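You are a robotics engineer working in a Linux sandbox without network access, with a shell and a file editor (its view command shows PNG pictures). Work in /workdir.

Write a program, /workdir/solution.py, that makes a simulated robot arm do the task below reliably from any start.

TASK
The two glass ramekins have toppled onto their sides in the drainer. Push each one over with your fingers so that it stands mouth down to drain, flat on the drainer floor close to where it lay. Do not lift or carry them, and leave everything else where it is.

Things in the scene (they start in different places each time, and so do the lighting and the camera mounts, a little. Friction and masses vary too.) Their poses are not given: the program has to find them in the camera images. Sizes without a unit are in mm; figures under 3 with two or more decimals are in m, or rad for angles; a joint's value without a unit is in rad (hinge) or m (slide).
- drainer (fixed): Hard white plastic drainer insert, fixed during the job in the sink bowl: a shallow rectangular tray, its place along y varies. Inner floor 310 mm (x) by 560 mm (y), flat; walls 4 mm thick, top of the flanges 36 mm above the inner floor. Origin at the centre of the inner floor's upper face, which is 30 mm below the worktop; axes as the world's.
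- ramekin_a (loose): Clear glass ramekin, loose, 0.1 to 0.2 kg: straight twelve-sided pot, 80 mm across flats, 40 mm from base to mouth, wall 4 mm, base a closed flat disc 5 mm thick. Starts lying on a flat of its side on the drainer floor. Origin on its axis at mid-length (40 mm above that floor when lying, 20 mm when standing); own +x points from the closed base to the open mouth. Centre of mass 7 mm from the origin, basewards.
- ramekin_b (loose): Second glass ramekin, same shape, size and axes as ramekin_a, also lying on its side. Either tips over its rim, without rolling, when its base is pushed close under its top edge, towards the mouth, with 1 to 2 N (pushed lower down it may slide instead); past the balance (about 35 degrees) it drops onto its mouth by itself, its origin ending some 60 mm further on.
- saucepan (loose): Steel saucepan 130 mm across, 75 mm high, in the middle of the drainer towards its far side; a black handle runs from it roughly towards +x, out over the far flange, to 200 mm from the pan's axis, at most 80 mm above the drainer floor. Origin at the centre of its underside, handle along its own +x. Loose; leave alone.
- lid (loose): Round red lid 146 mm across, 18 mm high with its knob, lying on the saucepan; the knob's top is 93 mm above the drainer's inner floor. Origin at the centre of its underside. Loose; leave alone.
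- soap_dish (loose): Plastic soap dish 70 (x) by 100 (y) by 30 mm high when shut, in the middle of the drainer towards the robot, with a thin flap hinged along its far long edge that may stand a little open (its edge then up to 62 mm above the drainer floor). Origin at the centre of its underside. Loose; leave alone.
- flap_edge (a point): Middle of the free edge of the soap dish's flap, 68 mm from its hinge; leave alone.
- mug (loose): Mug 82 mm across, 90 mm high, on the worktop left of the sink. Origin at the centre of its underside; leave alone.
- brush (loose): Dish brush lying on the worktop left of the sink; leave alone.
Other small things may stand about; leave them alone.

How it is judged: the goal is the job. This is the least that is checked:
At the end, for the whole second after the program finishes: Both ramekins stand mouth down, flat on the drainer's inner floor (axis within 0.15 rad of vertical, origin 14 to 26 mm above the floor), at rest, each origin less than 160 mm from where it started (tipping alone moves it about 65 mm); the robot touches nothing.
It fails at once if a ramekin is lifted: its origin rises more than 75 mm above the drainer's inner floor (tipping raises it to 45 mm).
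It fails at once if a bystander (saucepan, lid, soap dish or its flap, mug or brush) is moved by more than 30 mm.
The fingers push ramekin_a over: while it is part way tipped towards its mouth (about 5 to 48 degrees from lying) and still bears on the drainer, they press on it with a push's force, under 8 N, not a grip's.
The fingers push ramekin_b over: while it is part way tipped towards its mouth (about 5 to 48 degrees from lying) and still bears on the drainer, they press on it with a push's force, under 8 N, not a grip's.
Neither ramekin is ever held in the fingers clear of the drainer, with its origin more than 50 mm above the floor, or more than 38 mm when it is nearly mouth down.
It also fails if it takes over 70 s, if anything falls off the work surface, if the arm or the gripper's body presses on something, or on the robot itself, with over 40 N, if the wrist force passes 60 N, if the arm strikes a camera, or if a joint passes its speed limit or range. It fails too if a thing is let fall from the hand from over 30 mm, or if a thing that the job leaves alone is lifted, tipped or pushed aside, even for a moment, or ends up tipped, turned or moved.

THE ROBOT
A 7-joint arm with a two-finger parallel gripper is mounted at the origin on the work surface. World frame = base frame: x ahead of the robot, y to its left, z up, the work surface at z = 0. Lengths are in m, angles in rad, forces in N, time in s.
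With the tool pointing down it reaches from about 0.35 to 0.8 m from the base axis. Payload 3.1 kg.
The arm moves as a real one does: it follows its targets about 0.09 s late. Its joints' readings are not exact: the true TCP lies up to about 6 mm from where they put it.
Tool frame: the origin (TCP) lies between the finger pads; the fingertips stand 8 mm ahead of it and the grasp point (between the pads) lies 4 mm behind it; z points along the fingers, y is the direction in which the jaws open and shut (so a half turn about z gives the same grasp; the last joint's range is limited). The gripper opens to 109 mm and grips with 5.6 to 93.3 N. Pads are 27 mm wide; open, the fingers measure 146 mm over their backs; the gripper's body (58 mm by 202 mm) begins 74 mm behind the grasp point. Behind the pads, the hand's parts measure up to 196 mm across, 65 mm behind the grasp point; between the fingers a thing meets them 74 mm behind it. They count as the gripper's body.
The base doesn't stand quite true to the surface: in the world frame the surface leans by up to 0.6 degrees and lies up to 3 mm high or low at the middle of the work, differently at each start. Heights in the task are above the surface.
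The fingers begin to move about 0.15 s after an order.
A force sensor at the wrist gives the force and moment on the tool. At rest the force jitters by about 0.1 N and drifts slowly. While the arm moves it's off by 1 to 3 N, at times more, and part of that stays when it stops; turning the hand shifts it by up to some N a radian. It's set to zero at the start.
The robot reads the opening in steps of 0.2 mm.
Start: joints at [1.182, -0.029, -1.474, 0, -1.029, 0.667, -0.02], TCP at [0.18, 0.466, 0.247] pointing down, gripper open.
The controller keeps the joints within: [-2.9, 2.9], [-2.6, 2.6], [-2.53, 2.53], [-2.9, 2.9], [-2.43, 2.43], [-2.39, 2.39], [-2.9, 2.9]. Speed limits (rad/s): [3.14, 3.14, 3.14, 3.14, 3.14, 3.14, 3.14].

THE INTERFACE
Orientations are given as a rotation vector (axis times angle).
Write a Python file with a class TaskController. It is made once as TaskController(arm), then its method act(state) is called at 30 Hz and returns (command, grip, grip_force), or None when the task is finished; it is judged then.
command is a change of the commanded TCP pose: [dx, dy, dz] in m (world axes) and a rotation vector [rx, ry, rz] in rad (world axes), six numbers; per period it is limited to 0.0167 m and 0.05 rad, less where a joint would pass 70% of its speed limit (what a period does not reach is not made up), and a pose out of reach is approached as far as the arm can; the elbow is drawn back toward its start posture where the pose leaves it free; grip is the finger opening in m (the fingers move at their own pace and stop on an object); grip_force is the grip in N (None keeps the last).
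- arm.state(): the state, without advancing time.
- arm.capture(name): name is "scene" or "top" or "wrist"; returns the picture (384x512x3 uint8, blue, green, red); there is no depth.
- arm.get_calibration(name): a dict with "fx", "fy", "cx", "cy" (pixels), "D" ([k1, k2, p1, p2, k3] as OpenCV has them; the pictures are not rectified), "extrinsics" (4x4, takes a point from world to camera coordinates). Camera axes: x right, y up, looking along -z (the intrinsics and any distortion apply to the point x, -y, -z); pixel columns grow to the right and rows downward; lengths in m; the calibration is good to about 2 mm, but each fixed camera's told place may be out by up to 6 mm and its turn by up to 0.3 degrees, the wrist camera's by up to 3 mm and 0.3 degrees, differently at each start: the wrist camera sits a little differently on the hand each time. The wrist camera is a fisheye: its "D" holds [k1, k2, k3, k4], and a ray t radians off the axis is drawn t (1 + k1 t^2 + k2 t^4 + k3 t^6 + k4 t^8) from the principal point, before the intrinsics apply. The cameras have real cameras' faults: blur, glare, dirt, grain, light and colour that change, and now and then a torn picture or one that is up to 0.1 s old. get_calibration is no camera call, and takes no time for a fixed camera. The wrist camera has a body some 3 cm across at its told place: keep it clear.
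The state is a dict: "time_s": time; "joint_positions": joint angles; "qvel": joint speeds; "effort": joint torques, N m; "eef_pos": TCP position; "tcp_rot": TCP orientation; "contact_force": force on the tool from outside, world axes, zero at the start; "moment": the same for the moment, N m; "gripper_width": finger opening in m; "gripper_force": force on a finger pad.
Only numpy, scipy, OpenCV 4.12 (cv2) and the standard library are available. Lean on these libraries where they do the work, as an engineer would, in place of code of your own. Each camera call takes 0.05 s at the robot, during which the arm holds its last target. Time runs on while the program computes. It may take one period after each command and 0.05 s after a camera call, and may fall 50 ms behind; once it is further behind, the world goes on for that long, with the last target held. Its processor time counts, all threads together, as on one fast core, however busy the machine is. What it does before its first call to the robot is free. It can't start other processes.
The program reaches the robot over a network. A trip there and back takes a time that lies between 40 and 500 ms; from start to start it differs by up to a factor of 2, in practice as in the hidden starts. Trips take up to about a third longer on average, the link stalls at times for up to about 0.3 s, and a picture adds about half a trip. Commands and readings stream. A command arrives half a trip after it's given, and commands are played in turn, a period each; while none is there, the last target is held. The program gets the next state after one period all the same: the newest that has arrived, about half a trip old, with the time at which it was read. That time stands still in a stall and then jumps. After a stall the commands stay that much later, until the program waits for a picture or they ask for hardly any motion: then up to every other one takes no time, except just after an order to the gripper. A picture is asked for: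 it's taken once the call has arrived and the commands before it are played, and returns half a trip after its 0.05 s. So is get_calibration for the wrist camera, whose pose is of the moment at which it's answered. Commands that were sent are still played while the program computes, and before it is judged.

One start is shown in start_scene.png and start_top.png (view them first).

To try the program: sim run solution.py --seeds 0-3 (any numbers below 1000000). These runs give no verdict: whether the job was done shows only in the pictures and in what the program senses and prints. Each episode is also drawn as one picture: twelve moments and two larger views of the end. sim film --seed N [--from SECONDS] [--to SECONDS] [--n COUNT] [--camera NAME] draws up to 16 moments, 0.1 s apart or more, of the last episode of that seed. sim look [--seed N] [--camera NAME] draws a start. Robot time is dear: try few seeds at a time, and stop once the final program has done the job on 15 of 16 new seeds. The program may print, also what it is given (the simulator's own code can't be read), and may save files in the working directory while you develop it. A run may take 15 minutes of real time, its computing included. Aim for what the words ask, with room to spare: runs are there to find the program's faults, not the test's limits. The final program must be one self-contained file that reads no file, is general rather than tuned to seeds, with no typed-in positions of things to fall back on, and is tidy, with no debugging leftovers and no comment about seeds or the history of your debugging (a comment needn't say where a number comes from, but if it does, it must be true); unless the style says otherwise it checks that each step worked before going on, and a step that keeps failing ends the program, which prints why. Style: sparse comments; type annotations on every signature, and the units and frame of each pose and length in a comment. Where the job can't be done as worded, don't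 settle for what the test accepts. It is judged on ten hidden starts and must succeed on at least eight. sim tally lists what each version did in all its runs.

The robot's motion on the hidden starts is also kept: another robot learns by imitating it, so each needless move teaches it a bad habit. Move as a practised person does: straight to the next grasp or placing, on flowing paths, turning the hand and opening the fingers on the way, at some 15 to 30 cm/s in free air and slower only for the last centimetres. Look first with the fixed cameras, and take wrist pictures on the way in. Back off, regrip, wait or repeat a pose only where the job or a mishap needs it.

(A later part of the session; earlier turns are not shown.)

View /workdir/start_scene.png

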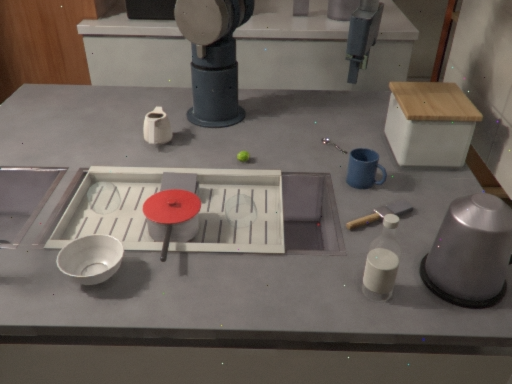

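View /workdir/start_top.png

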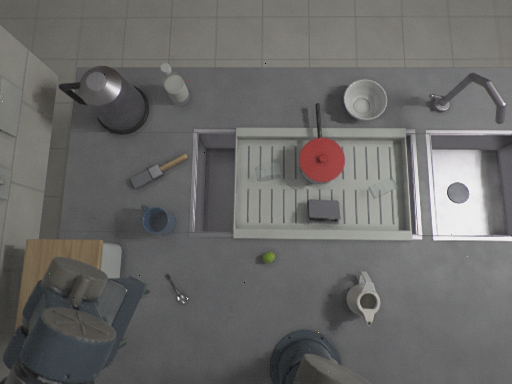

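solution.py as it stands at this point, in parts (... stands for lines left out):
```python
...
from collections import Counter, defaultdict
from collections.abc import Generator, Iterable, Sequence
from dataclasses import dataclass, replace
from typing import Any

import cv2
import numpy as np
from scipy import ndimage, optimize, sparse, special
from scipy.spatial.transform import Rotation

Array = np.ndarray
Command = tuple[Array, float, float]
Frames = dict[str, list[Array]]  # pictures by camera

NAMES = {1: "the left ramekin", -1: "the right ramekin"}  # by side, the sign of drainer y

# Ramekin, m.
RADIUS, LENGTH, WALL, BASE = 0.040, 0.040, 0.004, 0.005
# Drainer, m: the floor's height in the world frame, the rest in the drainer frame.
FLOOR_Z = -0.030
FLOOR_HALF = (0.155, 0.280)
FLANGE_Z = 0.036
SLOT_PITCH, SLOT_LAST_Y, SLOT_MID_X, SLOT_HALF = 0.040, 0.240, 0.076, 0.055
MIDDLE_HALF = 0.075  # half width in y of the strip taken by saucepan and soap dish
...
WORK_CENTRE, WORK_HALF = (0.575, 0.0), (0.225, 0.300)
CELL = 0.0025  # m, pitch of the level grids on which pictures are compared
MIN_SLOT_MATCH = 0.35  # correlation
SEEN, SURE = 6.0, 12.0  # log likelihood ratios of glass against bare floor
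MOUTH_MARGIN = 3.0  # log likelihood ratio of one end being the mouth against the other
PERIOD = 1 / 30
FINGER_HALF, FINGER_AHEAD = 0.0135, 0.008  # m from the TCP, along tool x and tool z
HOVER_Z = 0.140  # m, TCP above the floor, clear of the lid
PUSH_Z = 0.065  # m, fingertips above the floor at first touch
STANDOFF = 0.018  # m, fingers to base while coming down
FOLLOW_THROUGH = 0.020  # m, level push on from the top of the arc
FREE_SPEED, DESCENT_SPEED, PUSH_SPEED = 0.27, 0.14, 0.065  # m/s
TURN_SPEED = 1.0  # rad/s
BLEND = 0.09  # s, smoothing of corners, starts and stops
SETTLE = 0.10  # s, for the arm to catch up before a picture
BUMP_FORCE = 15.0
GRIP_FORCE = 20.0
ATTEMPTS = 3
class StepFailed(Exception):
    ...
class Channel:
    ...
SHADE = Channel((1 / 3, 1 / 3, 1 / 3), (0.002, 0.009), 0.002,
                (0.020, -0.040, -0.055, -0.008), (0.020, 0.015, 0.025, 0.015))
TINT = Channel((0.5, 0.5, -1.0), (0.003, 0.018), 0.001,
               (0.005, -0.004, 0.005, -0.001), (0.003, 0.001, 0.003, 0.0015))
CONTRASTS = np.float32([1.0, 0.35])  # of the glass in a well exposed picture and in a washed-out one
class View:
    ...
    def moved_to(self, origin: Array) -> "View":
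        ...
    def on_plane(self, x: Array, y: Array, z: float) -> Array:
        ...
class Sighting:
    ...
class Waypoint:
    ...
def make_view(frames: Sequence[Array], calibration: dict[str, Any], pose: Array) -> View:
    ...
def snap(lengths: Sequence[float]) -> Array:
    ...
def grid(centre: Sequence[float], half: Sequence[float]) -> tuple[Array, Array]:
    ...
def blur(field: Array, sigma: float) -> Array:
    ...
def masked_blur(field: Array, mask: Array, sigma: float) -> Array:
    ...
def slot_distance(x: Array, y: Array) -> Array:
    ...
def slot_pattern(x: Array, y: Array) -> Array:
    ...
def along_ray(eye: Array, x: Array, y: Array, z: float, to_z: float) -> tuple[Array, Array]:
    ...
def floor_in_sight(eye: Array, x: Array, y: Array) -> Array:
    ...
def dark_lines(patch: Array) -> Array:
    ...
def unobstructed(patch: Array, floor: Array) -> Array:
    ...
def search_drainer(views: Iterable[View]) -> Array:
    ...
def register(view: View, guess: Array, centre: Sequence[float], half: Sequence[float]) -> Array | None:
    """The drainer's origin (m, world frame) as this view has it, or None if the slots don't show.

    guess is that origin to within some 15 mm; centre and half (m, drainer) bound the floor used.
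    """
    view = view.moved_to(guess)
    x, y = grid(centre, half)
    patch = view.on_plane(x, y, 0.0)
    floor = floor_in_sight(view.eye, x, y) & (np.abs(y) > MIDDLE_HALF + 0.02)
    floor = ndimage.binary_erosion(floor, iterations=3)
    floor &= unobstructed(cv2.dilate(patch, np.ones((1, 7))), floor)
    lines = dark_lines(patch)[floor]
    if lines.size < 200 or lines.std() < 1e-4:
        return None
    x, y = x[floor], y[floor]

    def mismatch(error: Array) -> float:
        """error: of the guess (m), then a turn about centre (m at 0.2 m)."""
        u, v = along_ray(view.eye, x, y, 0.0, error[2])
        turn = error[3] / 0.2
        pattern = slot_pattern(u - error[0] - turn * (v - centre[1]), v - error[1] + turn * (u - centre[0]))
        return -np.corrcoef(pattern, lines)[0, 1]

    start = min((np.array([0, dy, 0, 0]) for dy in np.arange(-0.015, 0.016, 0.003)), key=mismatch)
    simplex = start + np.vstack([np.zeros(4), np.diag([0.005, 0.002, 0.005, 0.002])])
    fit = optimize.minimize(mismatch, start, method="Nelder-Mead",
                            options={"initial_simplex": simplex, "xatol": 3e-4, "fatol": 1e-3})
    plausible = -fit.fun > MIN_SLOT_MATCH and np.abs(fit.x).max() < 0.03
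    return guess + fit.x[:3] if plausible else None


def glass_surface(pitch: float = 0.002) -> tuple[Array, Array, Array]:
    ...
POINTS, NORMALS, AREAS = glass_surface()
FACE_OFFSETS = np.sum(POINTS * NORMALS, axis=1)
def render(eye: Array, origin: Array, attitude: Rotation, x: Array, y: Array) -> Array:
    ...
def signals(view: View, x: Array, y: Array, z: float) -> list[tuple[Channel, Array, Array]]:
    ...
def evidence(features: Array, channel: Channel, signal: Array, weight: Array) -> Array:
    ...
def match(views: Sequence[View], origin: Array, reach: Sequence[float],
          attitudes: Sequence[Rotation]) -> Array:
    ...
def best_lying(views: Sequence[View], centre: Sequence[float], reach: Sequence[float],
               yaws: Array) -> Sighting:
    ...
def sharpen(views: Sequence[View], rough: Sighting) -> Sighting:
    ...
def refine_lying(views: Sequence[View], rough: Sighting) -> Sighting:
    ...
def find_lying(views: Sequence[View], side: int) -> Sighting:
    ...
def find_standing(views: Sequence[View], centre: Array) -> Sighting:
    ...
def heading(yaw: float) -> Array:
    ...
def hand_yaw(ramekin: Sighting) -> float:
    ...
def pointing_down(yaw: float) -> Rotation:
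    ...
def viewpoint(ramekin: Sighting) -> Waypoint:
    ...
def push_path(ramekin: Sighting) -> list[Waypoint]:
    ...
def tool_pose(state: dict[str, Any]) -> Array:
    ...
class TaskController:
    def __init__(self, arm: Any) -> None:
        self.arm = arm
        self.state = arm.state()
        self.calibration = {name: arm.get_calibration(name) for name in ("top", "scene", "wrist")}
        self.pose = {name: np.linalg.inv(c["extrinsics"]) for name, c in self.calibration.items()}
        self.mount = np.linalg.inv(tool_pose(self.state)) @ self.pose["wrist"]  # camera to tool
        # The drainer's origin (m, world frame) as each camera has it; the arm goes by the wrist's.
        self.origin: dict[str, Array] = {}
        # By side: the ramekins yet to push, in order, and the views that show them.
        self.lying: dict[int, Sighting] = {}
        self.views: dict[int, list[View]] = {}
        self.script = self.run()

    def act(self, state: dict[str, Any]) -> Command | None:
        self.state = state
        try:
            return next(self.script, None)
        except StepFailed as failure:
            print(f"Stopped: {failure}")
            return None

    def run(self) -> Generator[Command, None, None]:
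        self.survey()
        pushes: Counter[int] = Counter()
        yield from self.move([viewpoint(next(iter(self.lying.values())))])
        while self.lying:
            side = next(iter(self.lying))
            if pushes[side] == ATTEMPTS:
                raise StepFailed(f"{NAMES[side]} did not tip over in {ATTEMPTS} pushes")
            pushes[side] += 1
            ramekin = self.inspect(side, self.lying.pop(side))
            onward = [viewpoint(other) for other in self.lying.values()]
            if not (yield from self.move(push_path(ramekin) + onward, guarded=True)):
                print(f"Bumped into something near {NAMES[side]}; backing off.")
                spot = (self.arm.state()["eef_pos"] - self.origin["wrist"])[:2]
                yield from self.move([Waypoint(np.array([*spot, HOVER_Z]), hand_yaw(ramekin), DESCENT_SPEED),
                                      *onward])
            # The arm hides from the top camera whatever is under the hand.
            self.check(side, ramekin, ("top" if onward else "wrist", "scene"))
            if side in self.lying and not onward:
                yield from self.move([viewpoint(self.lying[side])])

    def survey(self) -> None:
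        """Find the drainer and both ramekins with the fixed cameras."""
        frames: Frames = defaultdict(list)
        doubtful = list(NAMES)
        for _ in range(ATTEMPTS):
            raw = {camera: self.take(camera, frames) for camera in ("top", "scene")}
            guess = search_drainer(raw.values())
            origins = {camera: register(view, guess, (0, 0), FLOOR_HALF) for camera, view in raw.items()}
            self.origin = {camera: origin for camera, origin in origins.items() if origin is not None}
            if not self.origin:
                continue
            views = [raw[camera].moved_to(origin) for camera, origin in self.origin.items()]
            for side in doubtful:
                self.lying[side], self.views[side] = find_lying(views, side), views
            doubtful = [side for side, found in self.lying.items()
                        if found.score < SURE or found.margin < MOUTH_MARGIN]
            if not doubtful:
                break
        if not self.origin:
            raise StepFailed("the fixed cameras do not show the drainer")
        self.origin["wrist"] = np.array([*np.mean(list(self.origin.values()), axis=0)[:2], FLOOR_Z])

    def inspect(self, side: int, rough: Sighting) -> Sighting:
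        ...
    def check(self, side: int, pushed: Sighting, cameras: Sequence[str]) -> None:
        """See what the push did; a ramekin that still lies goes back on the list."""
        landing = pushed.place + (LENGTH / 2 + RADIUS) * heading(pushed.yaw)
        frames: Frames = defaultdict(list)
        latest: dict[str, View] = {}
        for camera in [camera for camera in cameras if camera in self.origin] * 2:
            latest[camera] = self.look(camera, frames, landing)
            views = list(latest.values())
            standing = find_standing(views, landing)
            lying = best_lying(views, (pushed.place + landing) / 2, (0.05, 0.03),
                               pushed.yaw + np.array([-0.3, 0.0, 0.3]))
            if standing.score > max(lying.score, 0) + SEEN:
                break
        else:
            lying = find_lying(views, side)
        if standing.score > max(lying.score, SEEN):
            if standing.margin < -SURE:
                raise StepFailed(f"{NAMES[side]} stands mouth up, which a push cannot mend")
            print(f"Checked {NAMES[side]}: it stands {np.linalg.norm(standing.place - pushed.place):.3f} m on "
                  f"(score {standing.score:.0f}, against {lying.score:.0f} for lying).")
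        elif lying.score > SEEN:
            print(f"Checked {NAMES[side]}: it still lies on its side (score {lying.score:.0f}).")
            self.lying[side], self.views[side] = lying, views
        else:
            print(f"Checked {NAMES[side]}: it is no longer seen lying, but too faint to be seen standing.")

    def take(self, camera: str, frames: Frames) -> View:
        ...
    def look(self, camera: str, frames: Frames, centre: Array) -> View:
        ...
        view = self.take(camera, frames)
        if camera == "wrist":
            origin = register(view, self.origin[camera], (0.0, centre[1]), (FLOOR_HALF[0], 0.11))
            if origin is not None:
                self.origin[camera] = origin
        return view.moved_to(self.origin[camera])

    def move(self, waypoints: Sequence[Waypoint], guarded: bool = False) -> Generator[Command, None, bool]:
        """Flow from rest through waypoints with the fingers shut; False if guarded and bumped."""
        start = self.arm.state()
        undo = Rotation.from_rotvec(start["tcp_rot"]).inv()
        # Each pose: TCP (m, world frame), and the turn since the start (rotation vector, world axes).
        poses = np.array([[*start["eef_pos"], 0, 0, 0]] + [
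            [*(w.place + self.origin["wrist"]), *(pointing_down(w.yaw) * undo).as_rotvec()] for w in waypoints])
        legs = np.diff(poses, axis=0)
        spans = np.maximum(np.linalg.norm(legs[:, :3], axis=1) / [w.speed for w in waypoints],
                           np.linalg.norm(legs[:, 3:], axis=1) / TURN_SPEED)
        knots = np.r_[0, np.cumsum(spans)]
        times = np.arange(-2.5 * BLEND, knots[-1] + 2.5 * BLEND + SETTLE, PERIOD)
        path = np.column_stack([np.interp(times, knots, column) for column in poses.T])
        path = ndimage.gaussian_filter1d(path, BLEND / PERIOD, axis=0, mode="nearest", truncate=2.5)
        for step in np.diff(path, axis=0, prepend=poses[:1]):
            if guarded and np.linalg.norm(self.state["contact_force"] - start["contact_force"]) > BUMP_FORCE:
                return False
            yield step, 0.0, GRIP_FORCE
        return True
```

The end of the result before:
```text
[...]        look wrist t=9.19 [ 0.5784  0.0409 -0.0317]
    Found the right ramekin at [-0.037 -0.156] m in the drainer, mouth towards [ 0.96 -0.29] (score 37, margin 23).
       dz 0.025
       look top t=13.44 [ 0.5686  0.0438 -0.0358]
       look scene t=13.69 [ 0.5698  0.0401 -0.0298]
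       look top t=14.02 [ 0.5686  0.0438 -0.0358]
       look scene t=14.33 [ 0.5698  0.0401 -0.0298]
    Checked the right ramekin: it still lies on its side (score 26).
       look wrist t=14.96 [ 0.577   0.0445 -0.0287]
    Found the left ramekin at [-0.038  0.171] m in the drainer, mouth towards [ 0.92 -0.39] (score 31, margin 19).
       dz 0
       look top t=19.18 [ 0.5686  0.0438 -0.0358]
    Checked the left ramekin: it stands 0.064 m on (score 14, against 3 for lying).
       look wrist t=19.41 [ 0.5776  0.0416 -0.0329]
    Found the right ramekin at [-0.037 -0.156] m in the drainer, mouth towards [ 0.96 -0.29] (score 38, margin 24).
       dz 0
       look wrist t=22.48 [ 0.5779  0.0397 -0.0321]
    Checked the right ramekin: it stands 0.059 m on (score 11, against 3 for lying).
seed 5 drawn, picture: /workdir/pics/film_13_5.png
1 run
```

```bash
cd /workdir; python3 - <<'E'
s=open('solution.py').read()
a=s.index('    def run(self)');b=s.index('    def survey(')
s=s[:a]+'''    def run(self) -> Generator[Command, None, None]:
        self.survey()
        pushes: Counter[int] = Counter()
        at_next = False
        while self.lying:
            side = next(iter(self.lying))
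            if pushes[side] == ATTEMPTS:
                raise StepFailed(f"{NAMES[side]} did not tip over in {ATTEMPTS} pushes")
            pushes[side] += 1
            if not at_next:
                yield from self.move([viewpoint(self.lying[side])])
            ramekin = self.inspect(side, self.lying.pop(side))
            push = push_path(ramekin)
            onward = [viewpoint(other) for other in self.lying.values()]
            completed = yield from self.move(push + onward, guarded=len(push))
            if not completed:
                print(f"Bumped into something at {NAMES[side]} and backed off.")
            at_next = completed and bool(onward)
            # The top camera sees the ramekin only once the hand has left it.
            self.check(side, ramekin, ("top" if at_next else "wrist", "scene"))

'''+s[b:]
s=s.replace('''            if standing.score > max(lying.score, 0) + SEEN:
                break
        else:
            lying = find_lying(views, side)
''','''            if standing.score > max(lying.score, 0) + SEEN or lying.score > max(standing.score, 0) + SURE:
                break
        if standing.score <= max(lying.score, 0) + SEEN:
            lying = find_lying(views, side)
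''')
s=s.replace('''guarded: bool = False) -> Generator[Command, None, bool]:
        """Flow from rest through waypoints with the fingers shut; False if guarded and bumped."""''','''guarded: int = 0) -> Generator[Command, None, bool]:
        """Flow from rest through waypoints with the fingers shut.

        After a bump on one of the first `guarded` legs, go back the same way and return False.
        """''')
a=s.index('        for step in np.diff(path')
s=s[:a]+'''        steps = np.diff(path, axis=0, prepend=poses[:1])
        for done, (time, step) in enumerate(zip(times, steps)):
            force = np.linalg.norm(self.state["contact_force"] - start["contact_force"])
            if 0 < time < knots[guarded] and force > BUMP_FORCE:
                for back in -steps[:done][::-1]:
                    yield back, 0.0, GRIP_FORCE
                return False
            yield step, 0.0, GRIP_FORCE
        return True
'''
s=s.replace('''        self.state = arm.state()
        self.calibration = {name: arm.get_calibration(name) for name in ("top", "scene", "wrist")}
        self.pose = {name: np.linalg.inv(c["extrinsics"]) for name, c in self.calibration.items()}
        self.mount = np.linalg.inv(tool_pose(self.state)) @ self.pose["wrist"]  # camera to tool
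''','''        self.calibration = {name: arm.get_calibration(name) for name in ("top", "scene", "wrist")}
        self.state = arm.state()
        # 4x4, m: each camera to world at the start, and the wrist camera to tool.
        self.pose = {name: np.linalg.inv(c["extrinsics"]) for name, c in self.calibration.items()}
        self.mount = np.linalg.inv(tool_pose(self.state)) @ self.pose["wrist"]
''')
s=s.replace("plausible = -fit.fun > MIN_SLOT_MATCH and np.abs(fit.x).max() < 0.03","plausible = -fit.fun > MIN_SLOT_MATCH and np.all(np.abs(fit.x) < [0.030, 0.030, 0.015, 0.015])")
s=s.replace("Array = np.ndarray\n","cv2.setNumThreads(1)  # the grids are too small to gain from threads\n\nArray = np.ndarray\n")
s=s.replace("Command = tuple[Array, float, float]\n","Command = tuple[Array, float, float]  # TCP step (m and rad, world axes), opening (m), grip (N)\n")
open('solution.py','w').write(s)
E
cat > fault2.py <<'E'

_mv=_Base.move;_k=[0]
def _move(s,w,guarded=0):
    global BUMP_FORCE
    _k[0]+=bool(guarded);BUMP_FORCE=1.5 if _k[0]==1 else 15.
    return (yield from _mv(s,w,guarded))
_Base.move=_move
E
(cat solution.py hook.py fault.py fault2.py; echo "DZ=[0,0,0.025,0]") > dev2.py; sim run dev2.py --seeds 6 | grep -v "'top'"; cat solution.py
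```

```text
seed 6: ran (25.43 s, 2.57 s of it while the program computed)
  peaks (forces smoothed over 0.04 s; joint_speed as a share of its limit): {'wrist_N': 3.43, 'joint_speed': 0.27}
  printed:
       look wrist t=4.43 [ 0.5787 -0.0197 -0.0201]
    Found the left ramekin at [0.037 0.184] m in the drainer, mouth towards [ 0.99 -0.16] (score 32, margin 8).
       dz 0
    Bumped into something at the left ramekin and backed off.
       look wrist t=6.53 [ 0.5728 -0.0225 -0.0251]
       look scene t=6.98 [ 0.5728 -0.0233 -0.0285]
    Checked the left ramekin: it still lies on its side (score 24).
       look wrist t=9.82 [ 0.5753 -0.0246 -0.0234]
    Found the right ramekin at [ 0.014 -0.194] m in the drainer, mouth towards [0.95 0.32] (score 48, margin 9).
       dz 0
       look top t=14.56 [ 0.5677 -0.0234 -0.0255]
    Checked the right ramekin: it stands 0.062 m on (score 12, against 4 for lying).
       look wrist t=14.93 [ 0.5757 -0.0215 -0.023 ]
    Found the left ramekin at [0.035 0.184] m in the drainer, mouth towards [ 0.99 -0.16] (score 33, margin 8).
       dz 0.025
       look wrist t=18.07 [ 0.5745 -0.0228 -0.0221]
       look scene t=18.49 [ 0.5728 -0.0233 -0.0285]
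    Checked the left ramekin: it still lies on its side (score 23).
       look wrist t=20.15 [ 0.5747 -0.022  -0.0237]
    Found the left ramekin at [0.038 0.184] m in the drainer, mouth towards [ 1.   -0.05] (score 30, margin 5).
       dz 0
       look wrist t=23.46 [ 0.5736 -0.0232 -0.023 ]
       look scene t=23.91 [ 0.5728 -0.0233 -0.0285]
    Checked the left ramekin: it stands 0.065 m on (score 13, against 4 for lying).
seed 6 drawn, picture: /workdir/pics/film_14_6.png
1 run
"""Tip two glass ramekins onto their mouths with the shut fingers.

The slots in the drainer's floor tie each camera to the drainer. The glass is found by
matching a rendered model against the faint shade and tint that it adds to the floor.

Lengths are in m, angles in rad, times in s, forces in N. Frames:
  world    the robot's base frame, as its joint readings give it
  drainer  origin at the centre of the drainer's inner floor, axes as the world's
  own      a ramekin's: origin at mid-length of its axis, +x from base to mouth
"""
from collections import Counter, defaultdict
from collections.abc import Generator, Iterable, Sequence
from dataclasses import dataclass, replace
from typing import Any

import cv2
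import numpy as np
from scipy import ndimage, optimize, sparse, special
from scipy.spatial.transform import Rotation

cv2.setNumThreads(1)  # the grids are too small to gain from threads

Array = np.ndarray
Command = tuple[Array, float, float]  # TCP step (m and rad, world axes), opening (m), grip (N)
Frames = dict[str, list[Array]]  # pictures by camera

NAMES = {1: "the left ramekin", -1: "the right ramekin"}  # by side, the sign of drainer y

# Ramekin, m.
RADIUS, LENGTH, WALL, BASE = 0.040, 0.040, 0.004, 0.005
# Drainer, m: the floor's height in the world frame, the rest in the drainer frame.
FLOOR_Z = -0.030
FLOOR_HALF = (0.155, 0.280)
FLANGE_Z = 0.036
SLOT_PITCH, SLOT_LAST_Y, SLOT_MID_X, SLOT_HALF = 0.040, 0.240, 0.076, 0.055
MIDDLE_HALF = 0.075  # half width in y of the strip taken by saucepan and soap dish
# Where the drainer is sought: the arm's working area, world x and y, m.
WORK_CENTRE, WORK_HALF = (0.575, 0.0), (0.225, 0.300)

CELL = 0.0025  # m, pitch of the level grids on which pictures are compared
MIN_SLOT_MATCH = 0.35  # correlation
SEEN, SURE = 6.0, 12.0  # log likelihood ratios of glass against bare floor
MOUTH_MARGIN = 3.0  # log likelihood ratio of one end being the mouth against the other

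PERIOD = 1 / 30
FINGER_HALF, FINGER_AHEAD = 0.0135, 0.008  # m from the TCP, along tool x and tool z
HOVER_Z = 0.140  # m, TCP above the floor, clear of the lid
PUSH_Z = 0.065  # m, fingertips above the floor at first touch
STANDOFF = 0.018  # m, fingers to base while coming down
FOLLOW_THROUGH = 0.020  # m, level push on from the top of the arc
FREE_SPEED, DESCENT_SPEED, PUSH_SPEED = 0.27, 0.14, 0.065  # m/s
TURN_SPEED = 1.0  # rad/s
BLEND = 0.09  # s, smoothing of corners, starts and stops
SETTLE = 0.10  # s, for the arm to catch up before a picture
BUMP_FORCE = 15.0
GRIP_FORCE = 20.0
ATTEMPTS = 3


class StepFailed(Exception):
    pass


@dataclass(frozen=True)
class Channel:
    """A log-colour signal, and what a layer of glass adds to it, per feature of render()."""
    mix: tuple[float, float, float]  # blue, green, red
    band: tuple[float, float]  # m, blurs whose difference is compared
    noise_floor: float
    mean: tuple[float, ...]
    spread: tuple[float, ...]


SHADE = Channel((1 / 3, 1 / 3, 1 / 3), (0.002, 0.009), 0.002,
                (0.020, -0.040, -0.055, -0.008), (0.020, 0.015, 0.025, 0.015))
TINT = Channel((0.5, 0.5, -1.0), (0.003, 0.018), 0.001,
               (0.005, -0.004, 0.005, -0.001), (0.003, 0.001, 0.003, 0.0015))
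CONTRASTS = np.float32([1.0, 0.35])  # of the glass in a well exposed picture and in a washed-out one


@dataclass(frozen=True)
class View:
    image: Array  # log of blue, green, red
    intrinsics: Array
    distortion: Array
    rotation: Array  # world axes to OpenCV's camera axes
    eye: Array  # m, the camera's place: world frame as taken, drainer frame once moved

    def moved_to(self, origin: Array) -> "View":
        """The same view in the frame that has its origin (m) there."""
        return replace(self, eye=self.eye - origin)

    def on_plane(self, x: Array, y: Array, z: float) -> Array:
        """The picture resampled on the level grid x, y at height z (m, frame of eye)."""
        first = np.array([x[0, 0], y[0, 0], z]) - self.eye
        rays = self.rotation @ np.column_stack([[0, CELL, 0], [CELL, 0, 0], first])
        lens = cv2.fisheye if len(self.distortion) == 4 else cv2
        u, v = lens.initUndistortRectifyMap(self.intrinsics, self.distortion, np.linalg.inv(rays),
                                            np.eye(3), x.shape[::-1], cv2.CV_32FC1)
        return cv2.remap(self.image, u, v, cv2.INTER_LINEAR)


@dataclass(frozen=True)
class Sighting:
    place: Array  # m, the ramekin's origin, drainer x and y
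    yaw: float  # rad, heading of its mouth, if it lies
    score: float
    margin: float = 0.0  # lead in score over the mouth being at the other end (standing: on top)


@dataclass(frozen=True)
class Waypoint:
    place: Array  # m, TCP, drainer frame
    yaw: float  # rad, see pointing_down()
    speed: float  # m/s on the way there


def make_view(frames: Sequence[Array], calibration: dict[str, Any], pose: Array) -> View:
    """pose: 4x4, camera to world, m."""
    image = np.mean(frames, axis=0, dtype=np.float32)
    median = cv2.medianBlur(image, 3)
    distortion = np.asarray(calibration["D"], float)
    if len(distortion) == 4:  # the wrist camera's pixels are much finer than the grid
        image = cv2.GaussianBlur(median, (0, 0), 1.0)
    intrinsics = np.array([[calibration["fx"], 0, calibration["cx"]],
                           [0, calibration["fy"], calibration["cy"]], [0, 0, 1]])
    rotation = np.diag([1, -1, -1]) @ pose[:3, :3].T
    return View(np.log(image + 4), intrinsics, distortion, rotation, pose[:3, 3])


def snap(lengths: Sequence[float]) -> Array:
    return np.round(np.asarray(lengths) / CELL) * CELL


def grid(centre: Sequence[float], half: Sequence[float]) -> tuple[Array, Array]:
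    """x and y (m) of the cells within half of centre; rows run along x."""
    xs, ys = (np.float32(c + np.arange(-h, h + CELL / 2, CELL)) for c, h in zip(centre, snap(half)))
    return np.meshgrid(xs, ys, indexing="ij")


def blur(field: Array, sigma: float) -> Array:
    """sigma in m."""
    size = 2 * int(np.ceil(2.5 * sigma / CELL)) + 1
    return cv2.GaussianBlur(field, (size, size), sigma / CELL)


def masked_blur(field: Array, mask: Array, sigma: float) -> Array:
    return blur(field * mask, sigma) / (blur(mask, sigma) + 1e-6)


def slot_distance(x: Array, y: Array) -> Array:
    """Distance (m) to the nearest slot's centre line, from drainer x, y."""
    column = np.clip(np.round(y / SLOT_PITCH) * SLOT_PITCH, -SLOT_LAST_Y, SLOT_LAST_Y)
    return np.hypot(np.maximum(np.abs(np.abs(x) - SLOT_MID_X) - SLOT_HALF, 0), y - column)


def slot_pattern(x: Array, y: Array) -> Array:
    return np.exp(-(slot_distance(x, y) / 0.004) ** 2) * (np.abs(y) > MIDDLE_HALF - 0.015)


def along_ray(eye: Array, x: Array, y: Array, z: float, to_z: float) -> tuple[Array, Array]:
    """Where the rays from eye through x, y, z meet the height to_z (m, any one frame)."""
    scale = (to_z - eye[2]) / (z - eye[2])
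    return eye[0] + (x - eye[0]) * scale, eye[1] + (y - eye[1]) * scale


def floor_in_sight(eye: Array, x: Array, y: Array) -> Array:
    """Which of the points x, y are floor that no wall hides from eye (m, drainer frame)."""
    inside = [(np.abs(u) < FLOOR_HALF[0] - 0.005) & (np.abs(v) < FLOOR_HALF[1] - 0.005)
              for u, v in ((x, y), along_ray(eye, x, y, 0.0, FLANGE_Z))]
    return inside[0] & inside[1]


def dark_lines(patch: Array) -> Array:
    """Strength of thin dark lines along x."""
    shade = blur(patch.mean(axis=2), 0.0015)
    return np.minimum(cv2.morphologyEx(shade, cv2.MORPH_BLACKHAT, np.ones((1, 7))), 0.2)


def unobstructed(patch: Array, floor: Array) -> Array:
    """The part of floor that is neither as dark as the hand nor as coloured as the lid."""
    if not floor.any():
        return floor
    shade, tint = patch @ SHADE.mix, patch @ TINT.mix
    dark = shade < np.percentile(shade[floor], 80) - 0.75
    coloured = np.abs(tint - np.median(tint[floor & ~dark])) > 0.2
    return floor & ~ndimage.binary_dilation(floor & (dark | coloured), iterations=2)


def search_drainer(views: Iterable[View]) -> Array:
    """The drainer's rough origin (m, world frame), where the views agree best."""
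    x, y = grid((0, 0), (FLOOR_HALF[0] - 0.015, FLOOR_HALF[1] + 0.010))
    # A wall's edge looks like a slot, but runs on through the gap between the two rows.
    gaps = slot_pattern(SLOT_MID_X, y) * (np.abs(x) < SLOT_MID_X - SLOT_HALF - 0.006)
    template = np.float32(slot_pattern(x, y) - 3 * gaps)
    area = grid(WORK_CENTRE, snap(WORK_HALF) + [x.max(), y.max()])
    match = sum(cv2.dilate(cv2.matchTemplate(dark_lines(view.on_plane(*area, FLOOR_Z)), template,
                                             cv2.TM_CCOEFF_NORMED), np.ones((5, 5))) for view in views)
    _, _, _, (column, row) = cv2.minMaxLoc(blur(match, 0.005))
    x, y = grid(WORK_CENTRE, WORK_HALF)
    return np.array([x[row, column], y[row, column], FLOOR_Z])


def register(view: View, guess: Array, centre: Sequence[float], half: Sequence[float]) -> Array | None:
    """The drainer's origin (m, world frame) as this view has it, or None if the slots don't show.

    guess is that origin to within some 15 mm; centre and half (m, drainer) bound the floor used.
    """
    view = view.moved_to(guess)
    x, y = grid(centre, half)
    patch = view.on_plane(x, y, 0.0)
    floor = floor_in_sight(view.eye, x, y) & (np.abs(y) > MIDDLE_HALF + 0.02)
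    floor = ndimage.binary_erosion(floor, iterations=3)
    floor &= unobstructed(cv2.dilate(patch, np.ones((1, 7))), floor)
    lines = dark_lines(patch)[floor]
    if lines.size < 200 or lines.std() < 1e-4:
        return None
    x, y = x[floor], y[floor]

    def mismatch(error: Array) -> float:
        """error: of the guess (m), then a turn about centre (m at 0.2 m)."""
        u, v = along_ray(view.eye, x, y, 0.0, error[2])
        turn = error[3] / 0.2
        pattern = slot_pattern(u - error[0] - turn * (v - centre[1]), v - error[1] + turn * (u - centre[0]))
        return -np.corrcoef(pattern, lines)[0, 1]

    start = min((np.array([0, dy, 0, 0]) for dy in np.arange(-0.015, 0.016, 0.003)), key=mismatch)
    simplex = start + np.vstack([np.zeros(4), np.diag([0.005, 0.002, 0.005, 0.002])])
    fit = optimize.minimize(mismatch, start, method="Nelder-Mead",
                            options={"initial_simplex": simplex, "xatol": 3e-4, "fatol": 1e-3})
    plausible = -fit.fun > MIN_SLOT_MATCH and np.all(np.abs(fit.x) < [0.030, 0.030, 0.015, 0.015])
    return guess + fit.x[:3] if plausible else None


def glass_surface(pitch: float = 0.002) -> tuple[Array, Array, Array]:
    """Samples of a ramekin's faces: places (m, own frame), normals and areas (m2)."""
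    half = np.array([LENGTH / 2, RADIUS * np.tan(np.pi / 12), WALL / 2])
    faces = []
    for turn in Rotation.from_euler("x", np.arange(12)[:, None] * np.pi / 6):
        for normal in np.array([[1, 0, 0], [-1, 0, 0], [0, 0, 1], [0, 0, -1]]):
            counts = np.where(normal, 1, np.round(2 * half / pitch)).astype(int)
            ticks = [np.linspace(-h, h, 2 * n + 1)[1::2] for h, n in zip(half, counts)]
            points = np.stack(np.meshgrid(*ticks), axis=-1).reshape(-1, 3) + normal * half
            faces.append((turn.apply(points + [0, 0, RADIUS - WALL / 2]), turn.apply(normal),
                          np.prod(2 * half[normal == 0]) / len(points)))
    across = np.mgrid[-RADIUS:RADIUS:pitch, -RADIUS:RADIUS:pitch].reshape(2, -1).T + pitch / 2
    disc = across[np.linalg.norm(across, axis=1) < RADIUS]
    for sign, x in ((-1, -LENGTH / 2), (1, BASE - LENGTH / 2)):
        faces.append((np.insert(disc, 0, x, axis=1), np.array([sign, 0, 0]), pitch ** 2))
    points, normals, areas = zip(*faces)
    counts = [len(p) for p in points]
    return np.vstack(points), np.repeat(normals, counts, axis=0), np.repeat(areas, counts)


POINTS, NORMALS, AREAS = glass_surface()
FACE_OFFSETS = np.sum(POINTS * NORMALS, axis=1)


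def render(eye: Array, origin: Array, attitude: Rotation, x: Array, y: Array) -> Array:
    """A ramekin as seen from eye, on the grid x, y through its origin (m, drainer frame).

    Four features a cell, each summed over the layers of glass there: 1, how far the layer
    is turned from facing up, how far from facing the eye, and the y of its normal.
    """
    axes = attitude.as_matrix()
    facing = NORMALS @ ((eye - origin) @ axes) - FACE_OFFSETS
    front = facing > 0
    rays, normals = POINTS[front] @ axes.T + (origin - eye), NORMALS[front] @ axes.T
    scale = (origin[2] - eye[2]) / rays[:, 2]
    cover = AREAS[front] * facing[front] * scale ** 2 / -rays[:, 2] / CELL ** 2
    height, width = x.shape
    row = np.clip((rays[:, 0] * scale + eye[0] - x[0, 0]) / CELL, 0, height - 1.01)
    column = np.clip((rays[:, 1] * scale + eye[1] - y[0, 0]) / CELL, 0, width - 1.01)
    (down, row), (right, column) = np.modf(row), np.modf(column)
    cells = (row * width + column).astype(int)[:, None] + [0, 1, width, width + 1]
    shares = np.c_[(1 - down) * (1 - right), (1 - down) * right, down * (1 - right), down * right]
    splat = sparse.csc_array((shares.ravel(), cells.ravel(), np.arange(0, cells.size + 1, 4)),
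                             shape=(x.size, len(cells)))
    grazing = 1 - facing[front] / np.linalg.norm(rays, axis=1)
    features = cover[:, None] * np.c_[np.ones(len(cover)), 1 - normals[:, 2], grazing, normals[:, 1]]
< truncated lines 310-328 >
...variance = power + np.median(power[mask > 0]) + channel.noise_floor ** 2
        result.append((channel, signal, np.float32(mask / variance / (4 * np.pi * (fine / CELL) ** 2))))
    return result


def evidence(features: Array, channel: Channel, signal: Array, weight: Array) -> Array:
    """Log likelihood ratio of glass at each shift of features, the lighting integrated out."""
    spread = np.float32(channel.spread)
    mean = np.float32(channel.mean) / spread
    basis = (blur(features, channel.band[0]) - blur(features, channel.band[1])) * spread
    power = basis ** 2 @ (1 + mean ** 2)
    mean_weight = np.maximum(cv2.matchTemplate(weight, power, cv2.TM_CCORR), 0) / power.sum()
    flat = basis.reshape(-1, 4)
    gains, modes = np.linalg.eigh(flat.T @ flat)
    contrast = CONTRASTS[:, None, None]
    total = np.zeros((len(CONTRASTS), *mean_weight.shape), np.float32)
    for gain, mode in zip(gains, modes.T):
        response = contrast * cv2.matchTemplate(signal * weight, basis @ mode, cv2.TM_CCORR)
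        prior, precision = mean @ mode, 1 + contrast ** 2 * gain * mean_weight
        total += ((response + prior) ** 2 / precision - prior ** 2 - np.log(precision)) / 2
    # A picture may also be so washed out that it shows no glass at all.
    return np.logaddexp(np.logaddexp(total[0], total[1] - 1.0), -2.0)


def match(views: Sequence[View], origin: Array, reach: Sequence[float],
          attitudes: Sequence[Rotation]) -> Array:
    """Scores by attitude and by cell of grid(origin, reach) (m, drainer frame)."""
    scores = np.zeros((len(attitudes), *grid(origin, reach)[0].shape))
    for view in views:
        slant = np.abs(view.eye - origin)[:2] / (view.eye[2] - origin[2])
        half = snap(RADIUS + 0.016 + origin[2] * slant)
        x, y = grid(origin, half)
        observed = signals(view, *grid(origin, half + snap(reach)), origin[2])
        for score, attitude in zip(scores, attitudes):
            features = render(view.eye, origin, attitude, x, y)
            for channel, signal, weight in observed:
                score += evidence(features, channel, signal, weight)
    return scores


def best_lying(views: Sequence[View], centre: Sequence[float], reach: Sequence[float],
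               yaws: Array) -> Sighting:
    """The likeliest lying ramekin within reach of centre (m, drainer), at one of yaws."""
    scores = match(views, np.array([*centre, RADIUS]), reach, Rotation.from_euler("z", yaws[:, None]))
    x, y = grid(centre, reach)
    turn, row, column = np.unravel_index(scores.argmax(), scores.shape)
    return Sighting(np.array([x[row, column], y[row, column]]), yaws[turn], scores.max())


def sharpen(views: Sequence[View], rough: Sighting) -> Sighting:
    reach = (0.010, 0.010)
    origin = np.array([*rough.place, RADIUS])
    yaws = rough.yaw + np.linspace(-0.2, 0.2, 5)
    scores = match(views, origin, reach, Rotation.from_euler("z", yaws[:, None]))
    belief = special.softmax(scores)
    place = np.array([np.sum(belief * along) for along in grid(origin, reach)], float)
    return Sighting(place, belief.sum(axis=(1, 2)) @ yaws, scores.max())


def refine_lying(views: Sequence[View], rough: Sighting) -> Sighting:
    """Sharpen a sighting, and settle which end is the mouth."""
    found = sharpen(views, rough)
    rival = best_lying(views, found.place, (LENGTH, LENGTH), np.array([found.yaw + np.pi]))
    if found.score - rival.score < SURE:
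        rival, found = sorted((found, sharpen(views, rival)), key=lambda sighting: sighting.score)
    return replace(found, margin=found.score - rival.score)


def find_lying(views: Sequence[View], side: int) -> Sighting:
    """The lying ramekin on the drainer's left (side 1) or right (side -1)."""
    inner, outer = MIDDLE_HALF + RADIUS, FLOOR_HALF[1] - RADIUS
    reach = (FLOOR_HALF[0] - 2 * RADIUS, (outer - inner) / 2)
    yaws = np.linspace(-np.pi, np.pi, 20, endpoint=False)
    return refine_lying(views, best_lying(views, (0.0, side * (inner + outer) / 2), reach, yaws))


def find_standing(views: Sequence[View], centre: Array) -> Sighting:
    """The likeliest standing ramekin near centre (m, drainer x and y), either way up."""
    down_and_up = Rotation.from_euler("y", [[np.pi / 2], [-np.pi / 2]])
    for reach in ((0.04, 0.04), (0.005, 0.005)):
        scores = match(views, np.array([*centre, LENGTH / 2]), reach, down_and_up)
        _, row, column = np.unravel_index(scores.argmax(), scores.shape)
        centre = np.array([along[row, column] for along in grid(centre, reach)])
    return Sighting(centre, 0.0, scores.max(), scores[0].max() - scores[1].max())


def heading(yaw: float) -> Array:
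    return np.array([np.cos(yaw), np.sin(yaw)])


def hand_yaw(ramekin: Sighting) -> float:
    """Heading (rad) of the hand's camera side: along the ramekin's axis, away from the robot."""
    return (ramekin.yaw + np.pi / 2) % np.pi - np.pi / 2


def pointing_down(yaw: float) -> Rotation:
    """Tool to world, with the camera side (tool -x) at the heading yaw."""
    return Rotation.from_euler("yz", [np.pi, yaw])


def viewpoint(ramekin: Sighting) -> Waypoint:
    """Where the wrist camera looks down on the ramekin from, with the fingers just short of it."""
    yaw = hand_yaw(ramekin)
    spot = ramekin.place - (LENGTH / 2 + STANDOFF + FINGER_HALF) * heading(yaw)
    return Waypoint(np.array([*spot, HOVER_Z]), yaw, FREE_SPEED)


def push_path(ramekin: Sighting) -> list[Waypoint]:
    """Down behind the base, push, and up again.

    The fingertips follow the arc that the touched spot draws about the rim's lowest edge,
    so that they neither rub down the base nor drag the ramekin along.
    """
    lever = np.hypot(LENGTH, PUSH_Z)
    behind = -LENGTH - STANDOFF
    # The fingertips' leading edge: m ahead of that pivot, m above the floor, m/s.
    steps = [(behind, 2 * RADIUS + 0.025, DESCENT_SPEED), (behind, PUSH_Z, DESCENT_SPEED)]
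    steps += [(-lever * np.sin(angle), lever * np.cos(angle), PUSH_SPEED)
              for angle in np.linspace(np.arctan2(LENGTH, PUSH_Z), 0, 6)]
    steps += [(FOLLOW_THROUGH, lever, PUSH_SPEED),
              (FOLLOW_THROUGH + 0.008, HOVER_Z - FINGER_AHEAD, DESCENT_SPEED)]
    ahead = heading(ramekin.yaw)
    pivot = ramekin.place + LENGTH / 2 * ahead
    return [Waypoint(np.array([*(pivot + (along - FINGER_HALF) * ahead), z + FINGER_AHEAD]),
                     hand_yaw(ramekin), speed) for along, z, speed in steps]


def tool_pose(state: dict[str, Any]) -> Array:
    """4x4, tool to world, m."""
    pose = np.eye(4)
    pose[:3, :3] = Rotation.from_rotvec(state["tcp_rot"]).as_matrix()
    pose[:3, 3] = state["eef_pos"]
    return pose


class TaskController:
    def __init__(self, arm: Any) -> None:
        self.arm = arm
        self.calibration = {name: arm.get_calibration(name) for name in ("top", "scene", "wrist")}
        self.state = arm.state()
        # 4x4, m: each camera to world at the start, and the wrist camera to tool.
        self.pose = {name: np.linalg.inv(c["extrinsics"]) for name, c in self.calibration.items()}
        self.mount = np.linalg.inv(tool_pose(self.state)) @ self.pose["wrist"]
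        # The drainer's origin (m, world frame) as each camera has it; the arm goes by the wrist's.
        self.origin: dict[str, Array] = {}
        # By side: the ramekins yet to push, in order, and the views that show them.
        self.lying: dict[int, Sighting] = {}
        self.views: dict[int, list[View]] = {}
        self.script = self.run()

    def act(self, state: dict[str, Any]) -> Command | None:
        self.state = state
        try:
            return next(self.script, None)
        except StepFailed as failure:
            print(f"Stopped: {failure}")
            return None

    def run(self) -> Generator[Command, None, None]:
        self.survey()
        pushes: Counter[int] = Counter()
        at_next = False
        while self.lying:
            side = next(iter(self.lying))
            if pushes[side] == ATTEMPTS:
                raise StepFailed(f"{NAMES[side]} did not tip over in {ATTEMPTS} pushes")
            pushes[side] += 1
            if not at_next:
                yield from self.move([viewpoint(self.lying[side])])
            ramekin = self.inspect(side, self.lying.pop(side))
            push = push_path(ramekin)
            onward = [viewpoint(other) for other in self.lying.values()]
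            completed = yield from self.move(push + onward, guarded=len(push))
            if not completed:
                print(f"Bumped into something at {NAMES[side]} and backed off.")
            at_next = completed and bool(onward)
            # The top camera sees the ramekin only once the hand has left it.
            self.check(side, ramekin, ("top" if at_next else "wrist", "scene"))

    def survey(self) -> None:
        """Find the drainer and both ramekins with the fixed cameras."""
        frames: Frames = defaultdict(list)
        doubtful = list(NAMES)
        for _ in range(ATTEMPTS):
            raw = {camera: self.take(camera, frames) for camera in ("top", "scene")}
            guess = search_drainer(raw.values())
            origins = {camera: register(view, guess, (0, 0), FLOOR_HALF) for camera, view in raw.items()}
            self.origin = {camera: origin for camera, origin in origins.items() if origin is not None}
            if not self.origin:
                continue
            views = [raw[camera].moved_to(origin) for camera, origin in self.origin.items()]
            for side in doubtful:
                self.lying[side], self.views[side] = find_lying(views, side), views
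            doubtful = [side for side, found in self.lying.items()
                        if found.score < SURE or found.margin < MOUTH_MARGIN]
            if not doubtful:
                break
        if not self.origin:
            raise StepFailed("the fixed cameras do not show the drainer")
        self.origin["wrist"] = np.array([*np.mean(list(self.origin.values()), axis=0)[:2], FLOOR_Z])

    def inspect(self, side: int, rough: Sighting) -> Sighting:
        """The ramekin's pose from the earlier views and wrist pictures together."""
        frames: Frames = defaultdict(list)
        for _ in range(2 * ATTEMPTS):
            views = [*self.views[side], self.look("wrist", frames, rough.place)]
            found = refine_lying(views, rough) if rough.score > SURE else find_lying(views, side)
            if found.score > SEEN and found.margin > MOUTH_MARGIN:
                print(f"Found {NAMES[side]} at {found.place.round(3)} m in the drainer, mouth towards "
                      f"{heading(found.yaw).round(2)} (score {found.score:.0f}, margin {found.margin:.0f}).")
                return found
        raise StepFailed(f"cannot make out {NAMES[side]} and which end its mouth is")

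    def check(self, side: int, pushed: Sighting, cameras: Sequence[str]) -> None:
        """See what the push did; a ramekin that still lies goes back on the list."""
        landing = pushed.place + (LENGTH / 2 + RADIUS) * heading(pushed.yaw)
        frames: Frames = defaultdict(list)
        latest: dict[str, View] = {}
        for camera in [camera for camera in cameras if camera in self.origin] * 2:
            latest[camera] = self.look(camera, frames, landing)
            views = list(latest.values())
            standing = find_standing(views, landing)
            lying = best_lying(views, (pushed.place + landing) / 2, (0.05, 0.03),
                               pushed.yaw + np.array([-0.3, 0.0, 0.3]))
            if standing.score > max(lying.score, 0) + SEEN or lying.score > max(standing.score, 0) + SURE:
                break
        if standing.score <= max(lying.score, 0) + SEEN:
            lying = find_lying(views, side)
        if standing.score > max(lying.score, SEEN):
            if standing.margin < -SURE:
                raise StepFailed(f"{NAMES[side]} stands mouth up, which a push cannot mend")
            print(f"Checked {NAMES[side]}: it stands {np.linalg.norm(standing.place - pushed.place):.3f} m on "
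                  f"(score {standing.score:.0f}, against {lying.score:.0f} for lying).")
        elif lying.score > SEEN:
            print(f"Checked {NAMES[side]}: it still lies on its side (score {lying.score:.0f}).")
            self.lying[side], self.views[side] = lying, views
        else:
            print(f"Checked {NAMES[side]}: it is no longer seen lying, but too faint to be seen standing.")

    def take(self, camera: str, frames: Frames) -> View:
        """Add a picture to frames, all taken from one place, and view their mean (world frame)."""
        frames[camera].append(self.arm.capture(camera))
        pose = tool_pose(self.arm.state()) @ self.mount if camera == "wrist" else self.pose[camera]
        return make_view(frames[camera], self.calibration[camera], pose)

    def look(self, camera: str, frames: Frames, centre: Array) -> View:
        """As take(), in the drainer frame. A wrist view is registered near centre (m, drainer)."""
        view = self.take(camera, frames)
        if camera == "wrist":
            origin = register(view, self.origin[camera], (0.0, centre[1]), (FLOOR_HALF[0], 0.11))
            if origin is not None:
                self.origin[camera] = origin
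        return view.moved_to(self.origin[camera])

    def move(self, waypoints: Sequence[Waypoint], guarded: int = 0) -> Generator[Command, None, bool]:
        """Flow from rest through waypoints with the fingers shut.

        After a bump on one of the first `guarded` legs, go back the same way and return False.
        """
        start = self.arm.state()
        undo = Rotation.from_rotvec(start["tcp_rot"]).inv()
        # Each pose: TCP (m, world frame), and the turn since the start (rotation vector, world axes).
        poses = np.array([[*start["eef_pos"], 0, 0, 0]] + [
            [*(w.place + self.origin["wrist"]), *(pointing_down(w.yaw) * undo).as_rotvec()] for w in waypoints])
        legs = np.diff(poses, axis=0)
        spans = np.maximum(np.linalg.norm(legs[:, :3], axis=1) / [w.speed for w in waypoints],
                           np.linalg.norm(legs[:, 3:], axis=1) / TURN_SPEED)
        knots = np.r_[0, np.cumsum(spans)]
        times = np.arange(-2.5 * BLEND, knots[-1] + 2.5 * BLEND + SETTLE, PERIOD)
        path = np.column_stack([np.interp(times, knots, column) for column in poses.T])
        path = ndimage.gaussian_filter1d(path, BLEND / PERIOD, axis=0, mode="nearest", truncate=2.5)
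        steps = np.diff(path, axis=0, prepend=poses[:1])
        for done, (time, step) in enumerate(zip(times, steps)):
            force = np.linalg.norm(self.state["contact_force"] - start["contact_force"])
            if 0 < time < knots[guarded] and force > BUMP_FORCE:
                for back in -steps[:done][::-1]:
                    yield back, 0.0, GRIP_FORCE
                return False
            yield step, 0.0, GRIP_FORCE
        return True
```

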